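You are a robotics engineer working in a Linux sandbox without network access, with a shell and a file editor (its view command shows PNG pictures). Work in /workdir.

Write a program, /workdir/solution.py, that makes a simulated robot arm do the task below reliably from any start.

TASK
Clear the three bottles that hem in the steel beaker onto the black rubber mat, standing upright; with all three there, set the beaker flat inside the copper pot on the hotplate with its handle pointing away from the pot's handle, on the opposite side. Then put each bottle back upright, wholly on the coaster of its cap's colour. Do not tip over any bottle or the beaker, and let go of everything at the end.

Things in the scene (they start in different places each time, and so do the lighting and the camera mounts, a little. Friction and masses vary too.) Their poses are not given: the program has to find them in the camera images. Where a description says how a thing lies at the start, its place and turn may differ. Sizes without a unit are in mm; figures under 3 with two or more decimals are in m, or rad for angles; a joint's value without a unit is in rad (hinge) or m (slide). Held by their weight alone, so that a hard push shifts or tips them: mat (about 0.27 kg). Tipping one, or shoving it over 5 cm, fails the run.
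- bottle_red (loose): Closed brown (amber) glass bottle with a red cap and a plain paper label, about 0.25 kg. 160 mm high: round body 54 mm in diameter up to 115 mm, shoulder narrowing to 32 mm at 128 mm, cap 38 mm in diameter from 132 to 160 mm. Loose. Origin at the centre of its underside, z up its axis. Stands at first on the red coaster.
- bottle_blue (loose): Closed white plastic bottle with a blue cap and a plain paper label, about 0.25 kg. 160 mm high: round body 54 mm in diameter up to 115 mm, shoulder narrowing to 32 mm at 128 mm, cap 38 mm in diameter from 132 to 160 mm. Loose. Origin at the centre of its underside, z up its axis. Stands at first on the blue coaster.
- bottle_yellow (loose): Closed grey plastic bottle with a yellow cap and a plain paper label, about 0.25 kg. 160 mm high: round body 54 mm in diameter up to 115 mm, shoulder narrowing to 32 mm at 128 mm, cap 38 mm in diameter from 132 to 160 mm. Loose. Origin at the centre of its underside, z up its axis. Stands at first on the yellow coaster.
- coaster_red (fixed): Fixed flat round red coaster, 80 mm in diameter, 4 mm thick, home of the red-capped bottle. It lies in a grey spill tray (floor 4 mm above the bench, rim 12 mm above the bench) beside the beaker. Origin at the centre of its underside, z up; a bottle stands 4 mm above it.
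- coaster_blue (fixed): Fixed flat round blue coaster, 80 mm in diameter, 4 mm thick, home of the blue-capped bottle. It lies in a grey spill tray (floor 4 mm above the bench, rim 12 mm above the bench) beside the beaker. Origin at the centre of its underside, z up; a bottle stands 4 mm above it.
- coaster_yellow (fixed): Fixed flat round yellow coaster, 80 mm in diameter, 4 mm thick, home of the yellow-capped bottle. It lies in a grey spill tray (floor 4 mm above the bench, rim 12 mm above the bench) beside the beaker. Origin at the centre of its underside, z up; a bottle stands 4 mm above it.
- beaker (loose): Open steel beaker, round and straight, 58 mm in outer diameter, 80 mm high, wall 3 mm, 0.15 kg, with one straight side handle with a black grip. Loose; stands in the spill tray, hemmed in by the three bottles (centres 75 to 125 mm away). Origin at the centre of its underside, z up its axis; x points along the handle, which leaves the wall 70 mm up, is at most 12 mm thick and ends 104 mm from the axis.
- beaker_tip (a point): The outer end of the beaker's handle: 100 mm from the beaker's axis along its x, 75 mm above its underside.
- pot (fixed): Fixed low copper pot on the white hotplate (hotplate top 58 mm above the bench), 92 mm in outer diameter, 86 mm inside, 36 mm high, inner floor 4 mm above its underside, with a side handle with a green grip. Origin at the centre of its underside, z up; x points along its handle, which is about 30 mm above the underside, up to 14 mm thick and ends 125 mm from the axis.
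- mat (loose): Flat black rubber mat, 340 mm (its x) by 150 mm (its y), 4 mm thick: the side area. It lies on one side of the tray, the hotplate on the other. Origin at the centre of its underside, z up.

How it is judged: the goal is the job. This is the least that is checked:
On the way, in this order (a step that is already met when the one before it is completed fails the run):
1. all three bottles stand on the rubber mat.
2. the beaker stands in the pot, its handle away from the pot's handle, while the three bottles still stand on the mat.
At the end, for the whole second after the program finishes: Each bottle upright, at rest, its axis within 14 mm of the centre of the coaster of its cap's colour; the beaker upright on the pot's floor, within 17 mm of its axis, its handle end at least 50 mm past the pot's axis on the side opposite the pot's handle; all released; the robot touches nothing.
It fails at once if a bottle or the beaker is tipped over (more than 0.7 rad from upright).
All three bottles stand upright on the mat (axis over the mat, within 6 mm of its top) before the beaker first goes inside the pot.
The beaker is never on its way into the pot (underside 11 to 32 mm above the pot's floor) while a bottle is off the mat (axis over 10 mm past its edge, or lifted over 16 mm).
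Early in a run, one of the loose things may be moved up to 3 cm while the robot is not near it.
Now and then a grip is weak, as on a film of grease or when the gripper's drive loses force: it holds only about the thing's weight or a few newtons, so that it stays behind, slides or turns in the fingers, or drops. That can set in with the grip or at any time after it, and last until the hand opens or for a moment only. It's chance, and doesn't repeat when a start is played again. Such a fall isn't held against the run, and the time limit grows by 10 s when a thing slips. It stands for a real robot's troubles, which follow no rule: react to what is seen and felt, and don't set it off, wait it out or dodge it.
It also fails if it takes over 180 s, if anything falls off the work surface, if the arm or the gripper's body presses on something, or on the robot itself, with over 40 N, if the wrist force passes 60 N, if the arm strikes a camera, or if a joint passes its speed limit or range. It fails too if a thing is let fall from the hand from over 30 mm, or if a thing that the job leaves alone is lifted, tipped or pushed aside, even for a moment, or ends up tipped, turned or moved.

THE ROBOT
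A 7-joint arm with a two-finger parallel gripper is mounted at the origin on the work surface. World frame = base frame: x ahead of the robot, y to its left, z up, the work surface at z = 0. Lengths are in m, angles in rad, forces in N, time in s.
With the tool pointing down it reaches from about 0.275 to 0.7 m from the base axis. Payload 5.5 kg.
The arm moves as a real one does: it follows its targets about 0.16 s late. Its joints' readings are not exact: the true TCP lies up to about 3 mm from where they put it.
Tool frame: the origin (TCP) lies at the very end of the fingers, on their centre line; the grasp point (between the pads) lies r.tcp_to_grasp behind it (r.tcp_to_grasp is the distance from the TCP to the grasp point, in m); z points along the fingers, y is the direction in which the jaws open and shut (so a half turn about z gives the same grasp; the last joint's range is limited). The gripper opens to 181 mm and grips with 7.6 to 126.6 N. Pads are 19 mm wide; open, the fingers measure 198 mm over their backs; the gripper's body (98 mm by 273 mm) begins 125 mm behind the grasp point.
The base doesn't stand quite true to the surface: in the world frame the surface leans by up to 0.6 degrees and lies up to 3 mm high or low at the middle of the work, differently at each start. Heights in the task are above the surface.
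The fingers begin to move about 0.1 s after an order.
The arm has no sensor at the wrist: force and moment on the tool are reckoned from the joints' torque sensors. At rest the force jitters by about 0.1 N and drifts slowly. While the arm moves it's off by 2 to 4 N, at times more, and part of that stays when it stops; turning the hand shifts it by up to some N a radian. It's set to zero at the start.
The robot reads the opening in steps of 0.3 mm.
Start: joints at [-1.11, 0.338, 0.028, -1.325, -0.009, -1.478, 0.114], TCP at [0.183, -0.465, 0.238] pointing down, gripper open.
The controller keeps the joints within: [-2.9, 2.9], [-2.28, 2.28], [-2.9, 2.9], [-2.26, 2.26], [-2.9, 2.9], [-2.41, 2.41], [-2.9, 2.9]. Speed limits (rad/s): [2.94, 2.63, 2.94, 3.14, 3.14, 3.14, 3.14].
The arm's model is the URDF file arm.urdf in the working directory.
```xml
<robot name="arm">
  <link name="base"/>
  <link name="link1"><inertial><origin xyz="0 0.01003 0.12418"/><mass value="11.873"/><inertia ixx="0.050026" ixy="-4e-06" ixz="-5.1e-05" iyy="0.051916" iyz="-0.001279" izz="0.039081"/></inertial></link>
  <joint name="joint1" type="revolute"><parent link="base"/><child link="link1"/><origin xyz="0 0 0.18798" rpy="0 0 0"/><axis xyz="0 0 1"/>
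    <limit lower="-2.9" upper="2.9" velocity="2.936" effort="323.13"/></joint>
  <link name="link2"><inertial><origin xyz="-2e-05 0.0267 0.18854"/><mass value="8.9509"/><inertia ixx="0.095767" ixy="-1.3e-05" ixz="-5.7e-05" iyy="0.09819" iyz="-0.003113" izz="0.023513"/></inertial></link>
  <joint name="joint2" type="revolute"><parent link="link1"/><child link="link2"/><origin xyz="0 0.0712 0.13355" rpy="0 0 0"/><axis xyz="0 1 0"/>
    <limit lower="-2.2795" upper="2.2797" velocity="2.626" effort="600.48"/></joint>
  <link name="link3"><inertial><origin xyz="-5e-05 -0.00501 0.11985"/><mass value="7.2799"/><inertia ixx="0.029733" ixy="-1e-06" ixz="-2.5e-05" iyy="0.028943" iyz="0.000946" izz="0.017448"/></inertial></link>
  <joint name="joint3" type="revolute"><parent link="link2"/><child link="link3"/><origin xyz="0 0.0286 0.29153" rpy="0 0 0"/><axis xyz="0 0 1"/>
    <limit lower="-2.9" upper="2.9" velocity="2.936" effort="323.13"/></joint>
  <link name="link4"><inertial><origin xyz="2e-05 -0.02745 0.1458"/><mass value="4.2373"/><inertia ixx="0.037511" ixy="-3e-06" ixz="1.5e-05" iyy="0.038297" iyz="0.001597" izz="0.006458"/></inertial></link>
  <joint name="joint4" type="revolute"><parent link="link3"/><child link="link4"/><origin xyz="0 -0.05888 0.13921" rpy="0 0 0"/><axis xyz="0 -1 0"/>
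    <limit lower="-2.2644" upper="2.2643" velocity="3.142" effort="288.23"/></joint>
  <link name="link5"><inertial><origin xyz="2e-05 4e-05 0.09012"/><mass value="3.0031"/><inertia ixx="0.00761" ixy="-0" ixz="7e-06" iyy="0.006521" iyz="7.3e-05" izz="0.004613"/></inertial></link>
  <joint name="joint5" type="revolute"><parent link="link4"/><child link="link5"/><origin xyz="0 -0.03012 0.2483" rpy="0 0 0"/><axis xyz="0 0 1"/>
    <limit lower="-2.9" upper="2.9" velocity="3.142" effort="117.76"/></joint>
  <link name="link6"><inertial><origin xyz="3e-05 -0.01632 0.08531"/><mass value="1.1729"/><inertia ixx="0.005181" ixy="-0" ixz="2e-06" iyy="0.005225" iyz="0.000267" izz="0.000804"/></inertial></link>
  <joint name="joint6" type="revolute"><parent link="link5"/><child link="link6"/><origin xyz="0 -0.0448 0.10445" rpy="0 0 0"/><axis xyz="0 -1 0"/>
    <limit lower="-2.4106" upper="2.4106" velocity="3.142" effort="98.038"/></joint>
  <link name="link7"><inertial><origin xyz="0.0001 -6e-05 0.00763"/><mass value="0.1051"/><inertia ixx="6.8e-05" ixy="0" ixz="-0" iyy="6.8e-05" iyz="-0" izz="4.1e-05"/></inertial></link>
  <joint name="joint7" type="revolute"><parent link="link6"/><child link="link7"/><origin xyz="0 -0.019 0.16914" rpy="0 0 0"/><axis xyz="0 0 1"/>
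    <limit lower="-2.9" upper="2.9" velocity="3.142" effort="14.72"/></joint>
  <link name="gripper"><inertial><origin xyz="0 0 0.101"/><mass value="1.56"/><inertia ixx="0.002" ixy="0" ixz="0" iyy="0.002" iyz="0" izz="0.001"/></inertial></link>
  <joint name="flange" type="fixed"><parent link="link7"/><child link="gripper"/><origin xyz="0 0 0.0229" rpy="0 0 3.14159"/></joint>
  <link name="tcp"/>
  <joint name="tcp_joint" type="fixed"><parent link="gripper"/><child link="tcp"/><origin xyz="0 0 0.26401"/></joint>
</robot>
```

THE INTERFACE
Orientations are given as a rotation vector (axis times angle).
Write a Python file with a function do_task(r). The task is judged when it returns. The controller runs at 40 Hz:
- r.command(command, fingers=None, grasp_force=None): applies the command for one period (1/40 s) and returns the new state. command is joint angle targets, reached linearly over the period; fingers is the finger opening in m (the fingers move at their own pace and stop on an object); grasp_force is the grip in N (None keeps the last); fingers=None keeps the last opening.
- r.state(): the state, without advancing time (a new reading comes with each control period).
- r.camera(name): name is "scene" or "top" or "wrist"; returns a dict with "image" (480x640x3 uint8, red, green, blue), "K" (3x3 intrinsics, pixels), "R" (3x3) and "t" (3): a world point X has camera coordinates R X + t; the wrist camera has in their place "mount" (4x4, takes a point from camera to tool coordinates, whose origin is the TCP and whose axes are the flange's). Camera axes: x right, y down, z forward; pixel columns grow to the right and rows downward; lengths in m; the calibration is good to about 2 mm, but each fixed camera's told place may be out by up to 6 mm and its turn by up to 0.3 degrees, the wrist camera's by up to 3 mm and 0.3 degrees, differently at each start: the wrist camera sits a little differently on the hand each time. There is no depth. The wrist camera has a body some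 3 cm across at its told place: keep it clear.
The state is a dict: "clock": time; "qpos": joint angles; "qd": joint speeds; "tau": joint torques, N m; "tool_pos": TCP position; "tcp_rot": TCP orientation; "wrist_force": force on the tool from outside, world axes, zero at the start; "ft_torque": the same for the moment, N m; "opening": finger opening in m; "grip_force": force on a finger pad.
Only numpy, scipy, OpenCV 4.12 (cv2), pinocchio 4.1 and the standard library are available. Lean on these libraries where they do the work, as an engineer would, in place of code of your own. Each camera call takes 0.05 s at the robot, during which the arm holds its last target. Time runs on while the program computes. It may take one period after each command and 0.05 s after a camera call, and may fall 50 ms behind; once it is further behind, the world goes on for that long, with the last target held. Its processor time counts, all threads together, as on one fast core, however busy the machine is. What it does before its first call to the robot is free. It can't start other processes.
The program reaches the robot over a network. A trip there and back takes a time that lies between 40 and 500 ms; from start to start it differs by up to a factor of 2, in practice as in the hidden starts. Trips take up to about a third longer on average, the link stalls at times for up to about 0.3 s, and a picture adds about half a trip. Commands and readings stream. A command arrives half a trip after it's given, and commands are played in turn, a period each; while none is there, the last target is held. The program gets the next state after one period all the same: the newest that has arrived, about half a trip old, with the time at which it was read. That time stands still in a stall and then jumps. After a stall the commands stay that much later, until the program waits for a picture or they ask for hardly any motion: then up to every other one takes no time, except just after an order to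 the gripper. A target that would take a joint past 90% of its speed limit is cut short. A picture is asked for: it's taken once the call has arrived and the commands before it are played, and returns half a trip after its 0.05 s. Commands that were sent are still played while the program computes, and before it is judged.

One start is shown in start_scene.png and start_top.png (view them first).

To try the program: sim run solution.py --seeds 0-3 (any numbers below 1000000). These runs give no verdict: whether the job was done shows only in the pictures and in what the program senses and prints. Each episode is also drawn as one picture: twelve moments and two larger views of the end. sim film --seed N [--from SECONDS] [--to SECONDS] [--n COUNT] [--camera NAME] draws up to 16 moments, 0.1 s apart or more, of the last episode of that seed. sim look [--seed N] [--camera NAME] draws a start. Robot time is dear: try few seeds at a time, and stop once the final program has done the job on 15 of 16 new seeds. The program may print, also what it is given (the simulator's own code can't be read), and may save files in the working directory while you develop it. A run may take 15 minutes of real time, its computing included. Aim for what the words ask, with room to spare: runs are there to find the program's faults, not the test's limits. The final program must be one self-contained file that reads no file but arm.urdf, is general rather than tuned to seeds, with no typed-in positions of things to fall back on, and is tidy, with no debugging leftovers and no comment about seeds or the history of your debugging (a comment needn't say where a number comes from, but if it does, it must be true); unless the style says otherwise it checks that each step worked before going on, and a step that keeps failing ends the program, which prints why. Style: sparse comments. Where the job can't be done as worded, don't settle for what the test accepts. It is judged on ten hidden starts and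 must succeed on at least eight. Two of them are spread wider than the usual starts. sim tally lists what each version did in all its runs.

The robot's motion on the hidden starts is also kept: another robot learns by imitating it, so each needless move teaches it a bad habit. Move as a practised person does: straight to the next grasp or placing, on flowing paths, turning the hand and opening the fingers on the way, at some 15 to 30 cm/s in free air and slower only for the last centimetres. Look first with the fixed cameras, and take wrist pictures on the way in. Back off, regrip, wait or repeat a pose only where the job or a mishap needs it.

View /workdir/start_scene.png

View /workdir/start_top.png

```bash
cd /workdir; ls -la; sim --help; sim run --help; sim look --help; sim film --help; nproc; python3 -V
```

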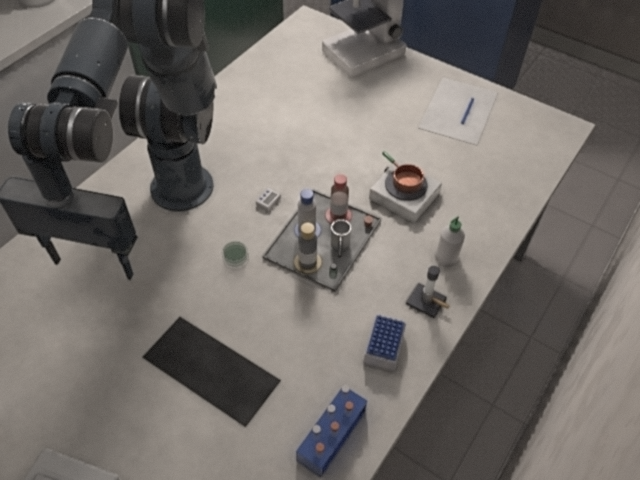

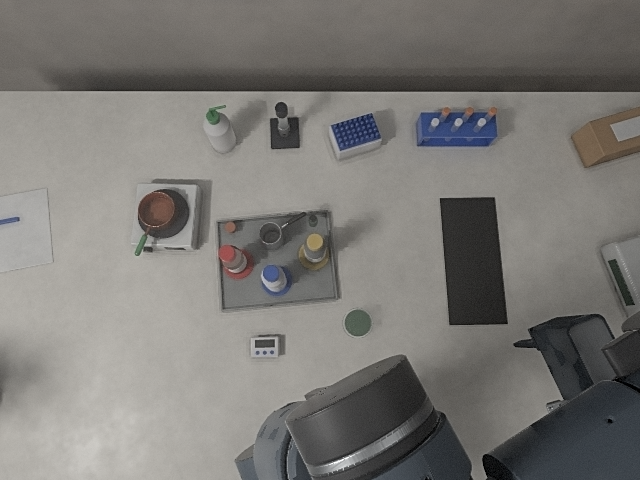

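```text
total 776
drwxr-xr-x  3 agent agent   4096 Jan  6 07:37 .
drwxr-xr-x 23 root  root    4096 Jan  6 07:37 ..
-rw-r--r--  1 agent agent   3493 Jan  1  1970 arm.urdf
drwxr-xr-x  2 agent agent   4096 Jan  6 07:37 pics
-rw-r--r--  1 agent agent 388124 Jan  1  1970 start_scene.png
-rw-r--r--  1 agent agent 386209 Jan  1  1970 start_top.png
usage: sim [-h] {run,look,film,tally} ...

positional arguments:
  {run,look,film,tally}

options:
  -h, --help            show this help message and exit
usage: sim run [-h] [--seeds SEEDS] [--film] program

positional arguments:
  program

options:
  -h, --help     show this help message and exit
  --seeds SEEDS
  --film
usage: sim look [-h] [--seed SEED] [--camera CAMERA]

options:
  -h, --help       show this help message and exit
  --seed SEED
  --camera CAMERA
usage: sim film [-h] [--seed SEED] [--from START] [--to STOP] [--n N]
                [--camera CAMERA]

options:
  -h, --help       show this help message and exit
  --seed SEED
  --from START
  --to STOP
  --n N
  --camera CAMERA
4
Python 3.13.15
```

```bash
cd /workdir; for s in 0 1 2 3; do for c in top scene wrist; do sim look --seed $s --camera $c; done; done; ls pics; sim tally
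```

```text
picture: /workdir/pics/look_1.png
picture: /workdir/pics/look_2.png
picture: /workdir/pics/look_3.png
picture: /workdir/pics/look_4.png
picture: /workdir/pics/look_5.png
picture: /workdir/pics/look_6.png
picture: /workdir/pics/look_7.png
picture: /workdir/pics/look_8.png
picture: /workdir/pics/look_9.png
picture: /workdir/pics/look_10.png
picture: /workdir/pics/look_11.png
picture: /workdir/pics/look_12.png
look_1.png
look_10.png
look_11.png
look_12.png
look_2.png
look_3.png
look_4.png
look_5.png
look_6.png
look_7.png
look_8.png
look_9.png
no runs yet
```

```bash
cd /workdir; cat > mont.py <<'E'
import cv2,sys,numpy as np
out=sys.argv[1];n=int(sys.argv[2]);ims=[cv2.imread(f) for f in sys.argv[3:]]
while len(ims)%n: ims.append(ims[0]*0)
cv2.imwrite(out,np.vstack([np.hstack(ims[i:i+n]) for i in range(0,len(ims),n)]))
E
python3 mont.py /tmp/m.png 3 $(for i in $(seq 1 12); do echo pics/look_$i.png; done)
```

View /tmp/m.png

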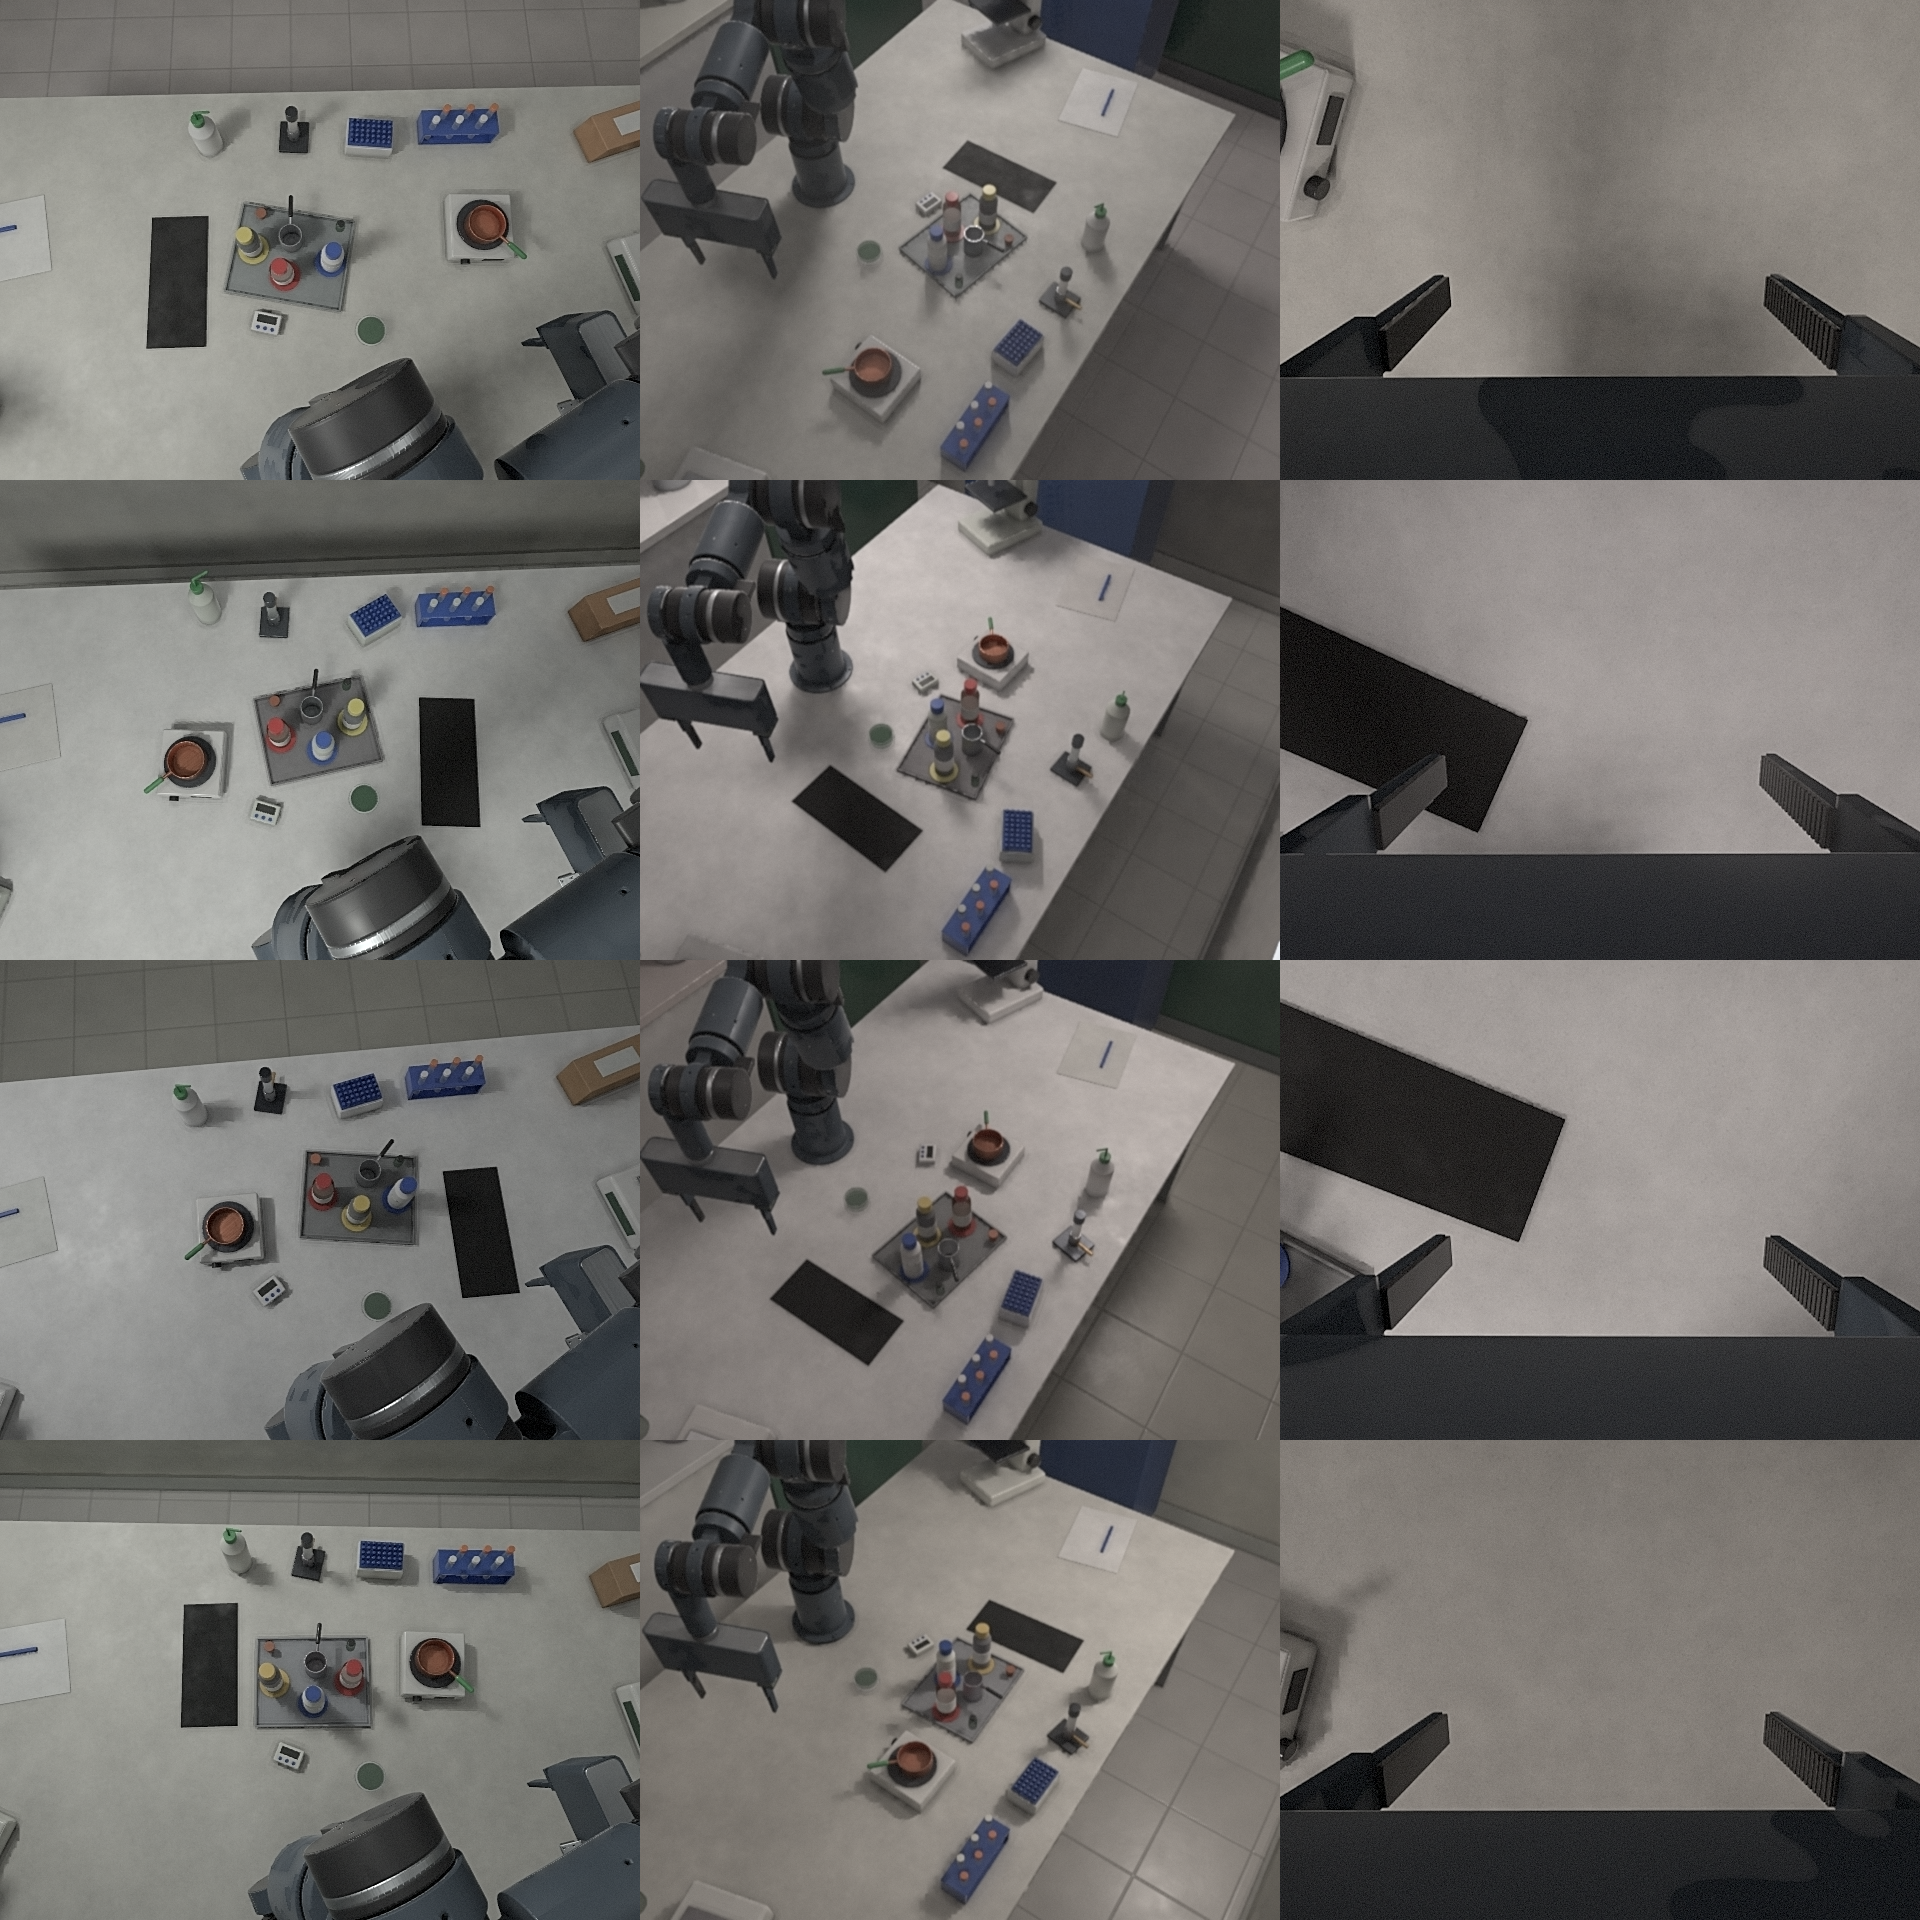

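```bash
cd /workdir; mkdir -p data; cat > cap.py <<'E'
import numpy as np, pickle, time, os
def do_task(r):
    d={}
    print('tcp_to_grasp',r.tcp_to_grasp,[a for a in dir(r) if not a.startswith('_')])
    s=r.state(); print(s)
    for n in ('top','scene','wrist'):
        d[n]=r.camera(n); print(n,r.state()['clock'],{k:v for k,v in d[n].items() if k!='image'})
    d['s']=s
    q=np.array(s['qpos'])
    for i in range(50):
        s=r.command(q,fingers=0.04); print(round(s['clock'],3),round(s['opening'],4),end=' | ')
    d['w2']=r.camera('wrist')
    pickle.dump(d,open('data/cap%d.pkl'%len([f for f in os.listdir('data') if f.startswith('cap')]),'wb'))
E
sim run cap.py --seeds 0-0; ls data; sim tally
```

```text
seed 0: ran (3.15 s)
  peaks (forces smoothed over 0.04 s; joint_speed as a share of its limit): {'wrist_N': 0.09, 'joint_speed': 0.0}
  printed:
    tcp_to_grasp 0.0115 ['PlanningError', 'camera', 'command', 'state', 'tcp_to_grasp']
    {'clock': 0.0, 'qpos': array([-1.11020001,  0.33867192,  0.02808729, -1.3255387 , -0.00920468,
           -1.47850658,  0.11410425]), 'qd': array([-0.00088039, -0.0003987 , -0.00086018,  0.00019083,  0.00059114,
            0.00123331,  0.000115  ]), 'tau': array([-2.15683643e-01, -5.47355600e+01, -3.36117115e+00,  2.57514794e+01,
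           -2.36931597e+00,  9.27611786e-03,  9.34063968e-03]), 'tool_pos': array([ 0.18252106, -0.46518817,  0.23805267]), 'tcp_rot': array([-2.59506184e+00,  1.76958145e+00,  1.26420170e-03]), 'wrist_force': array([0., 0., 0.]), 'ft_torque': array([-0.0029703 , -0.0019213 , -0.00446781]), 'grip_force': 0.0, 'opening': 0.18088}
    top 0.1167 {'K': array([[462.99488937,   0.        , 315.33027484],
           [  0.        , 462.99488937, 240.57588096],
           [  0.        ,   0.        ,   1.        ]]), 'R': array([[-0.02497198, -0.99965773, -0.00779863],
           [-0.97643809,  0.02606312, -0.21421803],
           [ 0.21434797,  0.00226543, -0.97675474]]), 't': array([0.00219228, 0.53244612, 1.10526636])}
    scene 0.25 {'K': array([[650.43641304,   0.        , 318.58212195],
           [  0.        , 650.43641304, 245.2253545 ],
           [  0.        ,   0.        ,   1.        ]]), 'R': array([[ 0.82965274,  0.55827014,  0.00328333],
           [ 0.45132984, -0.66724253, -0.59252744],
           [-0.3285996 ,  0.49307388, -0.80554357]]), 't': array([-0.42974859, -0.18302861,  2.07949   ])}
    wrist 0.425 {'K': array([[441.89521381,   0.        , 321.78265977],
           [  0.        , 441.89521381, 244.99382178],
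           [  0.        ,   0.        ,   1.        ]]), 'mount': array([[-2.45364505e-05, -9.75146279e-01, -2.21562031e-01,
             8.04144524e-02],
           [ 9.99999940e-01,  5.25453337e-05, -3.42007316e-04,
            -2.15691174e-03],
           [ 3.45149212e-04, -2.21562027e-01,  9.75146219e-01,
            -2.43881252e-01],
           [ 0.00000000e+00,  0.00000000e+00,  0.00000000e+00,
             1.00000000e+00]])}
    0.458 0.1809 | 0.483 0.1809 | 0.508 0.1809 | 0.533 0.1809 | 0.55 0.1809 | 0.583 0.1809 | 0.608 0.18 | 0.625 0.1784 | 0.65 0.1748 | 0.675 0.1705 | 0.708 0.1642 | 0.717 0.1623 | 0.717 0.1623 | 0.775 0.1502 | 0.808 0.1429 | 0.833 0.1377 | 0.858 0.1322 | 0.883 0.1268 | 0.908 0.1213 | 0.933 0.1158 | 0.958 0.1104 | 0.983 0.1049 | 1.008 0.0994 | 1.033 0.0939 | 1.058 0.0885 | 1.083 0.083 | 1.108 0.0778 | 1.133 0.0724 | 1.158 0.0669 | 1.175 0.0632 | 1.208 0.0559 | 1.233 0.0505 | 1.258 0.0462 | 1.283 0.0438 | 1.3 0.0426 | 1.333 0.0413 | 1.358 0.0407 | 1.383 0.0404 | 1.408 0.0401 | 1.433 0.0401 | 1.458 0.0401 | 1.483 0.0401 | 1.508 0.0401 | 1.533 0.0401 | 1.55 0.0401 | 1.583 0.0401 | 1.608 0.0401 | 1.633 0.0401 | 1.658 0.0401 | 1.683 0.0401 | 
seed 0 drawn, picture: /workdir/pics/film_1_0.png
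1 run
cap0.pkl
version 1, cap.py: 1 runs, on seeds 0; peak wrist force 0 N, highest fall 0 mm, largest shift of a thing to be left alone 0 mm
The program as it stands hasn't run.
```

```bash
cd /workdir; cat > cap.py <<'E'
import numpy as np, pickle, time, os
def do_task(r):
    d={}
    for n in ('top','scene','wrist'):
        d[n]=r.camera(n)
    d['s']=r.state(); print(d['s']['clock'], d['wrist']['mount'][:3,3], [-d[n]['R'].T@d[n]['t'] for n in ('top','scene')])
    pickle.dump(d,open('data/cap%d.pkl'%len([f for f in os.listdir('data') if f.startswith('cap')]),'wb'))
E
sim run cap.py --seeds 1-7 | grep -v peaks
python3 - <<'E'
import pickle,cv2,numpy as np
ims=[]
for i in range(8):
    d=pickle.load(open(f'data/cap{i}.pkl','rb'))
    ims.append(cv2.resize(d['top']['image'][130:380,110:560,::-1],None,fx=2.1,fy=2.1,interpolation=cv2.INTER_CUBIC))
cv2.imwrite('/tmp/m.png',np.vstack([np.hstack(ims[i:i+2]) for i in range(0,8,2)]))
E
```

View /tmp/m.png

```text
seed 1: ran (1.81 s)
  printed:
    0.475 [ 0.08041451 -0.00215733 -0.24388068] [array([0.27538015, 0.00369189, 1.21399951]), array([ 1.13765017, -0.91938525,  1.52748051])]
seed 2: ran (1.81 s)
  printed:
    0.4833 [ 0.08041518 -0.00215915 -0.2438794 ] [array([0.27462044, 0.01153944, 1.21644334]), array([ 1.13876245, -0.90343143,  1.5505637 ])]
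seed 3: ran (1.67 s)
  printed:
    0.35 [ 0.08041481 -0.00215764 -0.24388099] [array([ 2.77723148e-01, -3.16060496e-04,  1.21357134e+00]), array([ 1.12525237, -0.91257951,  1.55868889])]
seed 4: ran (1.85 s)
  printed:
    0.5083 [ 0.08041423 -0.00215687 -0.24388071] [array([ 0.27354575, -0.00792708,  1.21992407]), array([ 1.14744565, -0.88026215,  1.55811149])]
seed 5: ran (1.99 s)
  printed:
    0.65 [ 0.0804152  -0.00215893 -0.24387982] [array([0.27550737, 0.0045353 , 1.2023715 ]), array([ 1.12880914, -0.92435123,  1.54753597])]
seed 6: ran (1.73 s)
  printed:
    0.4083 [ 0.08041459 -0.00215733 -0.24388089] [array([ 0.31105876, -0.01322851,  1.20943128]), array([ 1.13498107, -0.90732344,  1.55957831])]
seed 7: ran (1.84 s)
  printed:
    0.5 [ 0.08041439 -0.00215707 -0.24388081] [array([ 0.25652412, -0.01611393,  1.19616262]), array([ 1.10926973, -0.92841382,  1.52819418])]
7 run
```

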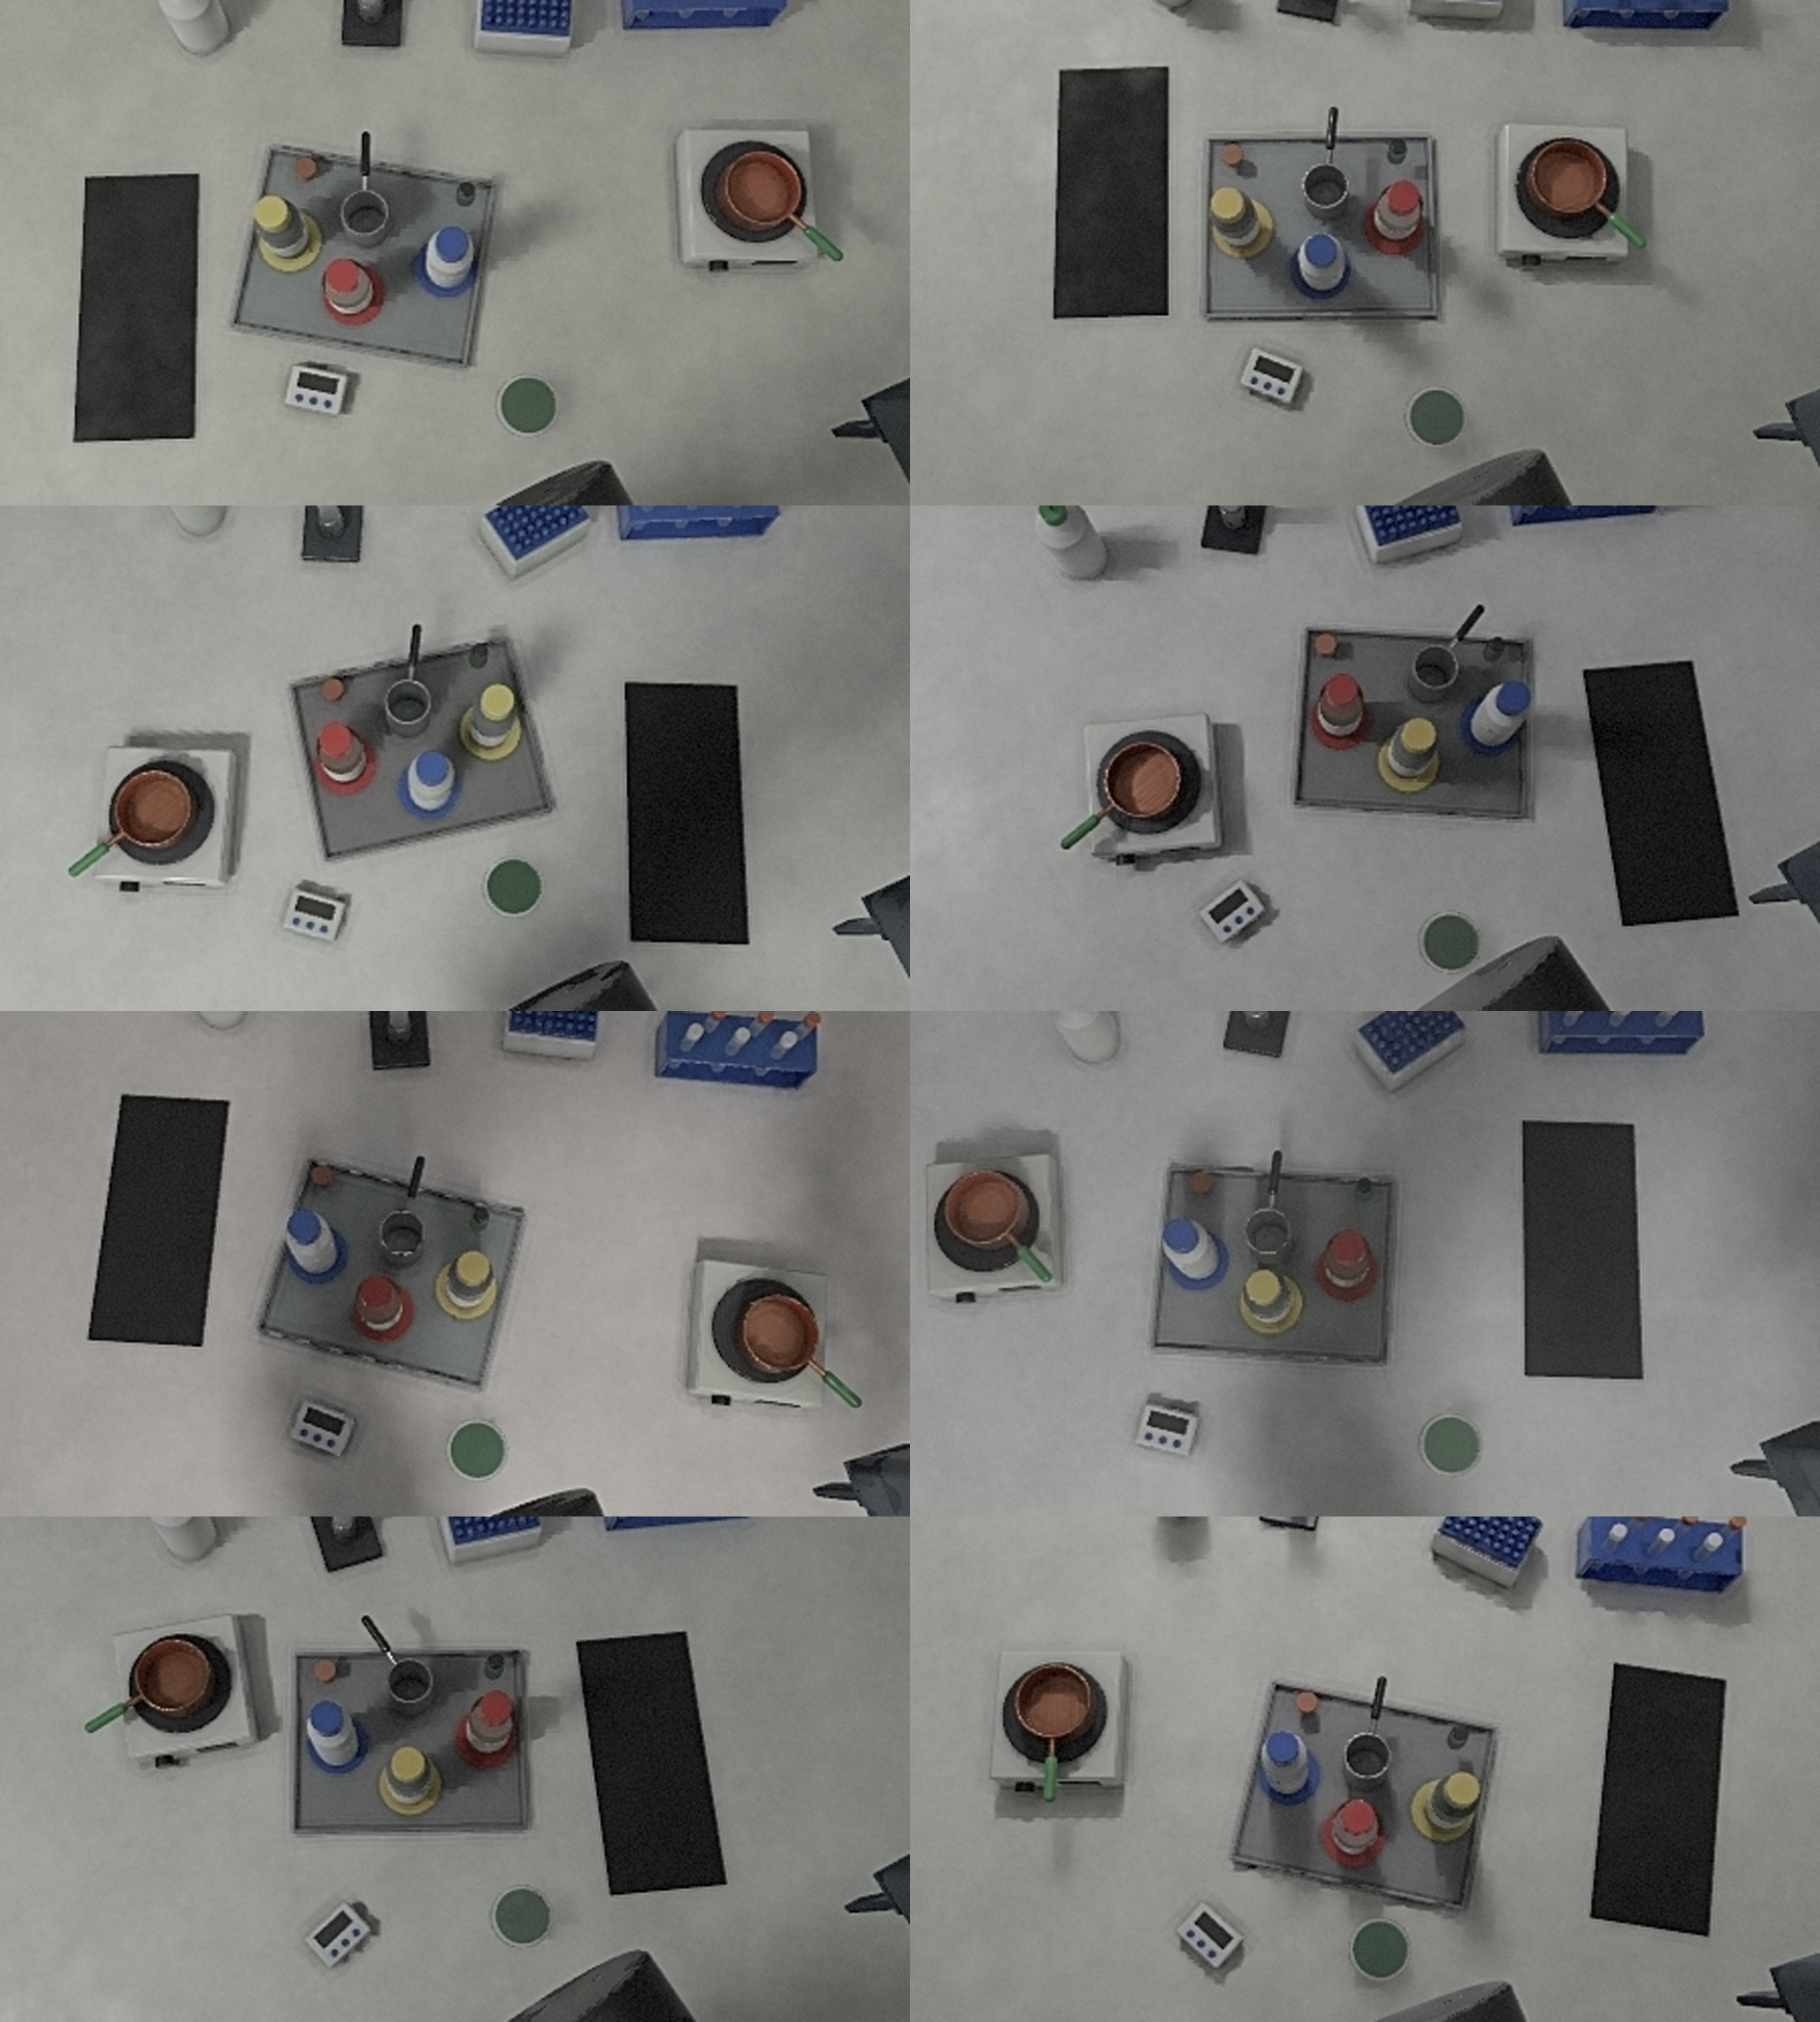

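```bash
cd /workdir; python3 - <<'E'
import pickle,cv2,numpy as np
ims=[];hs=[]
for i in range(8):
    d=pickle.load(open(f'data/cap{i}.pkl','rb'))
    ims.append(cv2.resize(d['scene']['image'][130:330,220:450,::-1],None,fx=3,fy=3,interpolation=cv2.INTER_CUBIC))
    im=cv2.GaussianBlur(d['top']['image'],(3,3),0)
    h=cv2.cvtColor(im,cv2.COLOR_RGB2HSV)[150:370,120:550].reshape(-1,3)
    h=h[(h[:,1]>80)&(h[:,2]>50)]
    H=np.bincount((h[:,0]+20)%180//2,minlength=90)
    print(np.median(im[100:400,100:540].reshape(-1,3),0),{int(2*k-20):(int(v),int(np.median(h[(h[:,0]+20)%180//2==k,1]))) for k,v in enumerate(H) if v>40})
cv2.imwrite('/tmp/m.png',np.vstack([np.hstack(ims[i:i+3]) for i in range(0,6,3)]))
ims=[pickle.load(open(f'data/cap{i}.pkl','rb'))['wrist']['image'][240:400,:,::-1] for i in range(8)]+[pickle.load(open(f'data/cap0.pkl','rb'))['w2']['image'][240:400,:,::-1]]*2
cv2.imwrite('/tmp/m2.png',cv2.resize(np.vstack([np.hstack(ims[i:i+2]) for i in range(0,10,2)]),None,fx=1.5,fy=1.5))
E
```

View /tmp/m.png

View /tmp/m2.png

```text
[143. 143. 136.] {0: (337, 124), 2: (155, 100), 6: (385, 139), 8: (901, 125), 26: (292, 90), 110: (51, 92), 112: (348, 114)}
[134. 135. 128.] {0: (386, 123), 2: (85, 108), 6: (165, 145), 8: (916, 121), 22: (257, 93), 110: (52, 95), 112: (209, 115)}
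[149. 150. 146.] {0: (363, 122), 2: (139, 110), 6: (125, 148), 8: (1016, 121), 10: (90, 118), 28: (176, 90), 110: (241, 108), 112: (187, 116)}
[131. 132. 131.] {0: (314, 122), 2: (74, 103), 6: (42, 98), 8: (873, 114), 22: (126, 96), 24: (199, 95), 112: (300, 125)}
[139. 137. 134.] {0: (296, 127), 2: (154, 112), 4: (80, 93), 6: (148, 153), 8: (674, 122), 10: (454, 117), 22: (171, 92), 24: (56, 86), 110: (463, 127), 112: (1045, 130)}
[132. 133. 131.] {0: (181, 115), 2: (187, 99), 4: (56, 88), 6: (222, 125), 8: (834, 110), 10: (52, 102), 24: (151, 94), 112: (416, 98), 114: (64, 97)}
[130. 132. 128.] {0: (388, 130), 2: (81, 101), 8: (469, 127), 10: (475, 118), 22: (74, 91), 24: (178, 97), 112: (359, 118)}
[139. 140. 136.] {0: (472, 119), 2: (59, 91), 6: (52, 117), 8: (757, 117), 10: (143, 115), 24: (309, 93), 112: (1079, 132), 114: (432, 170)}
```

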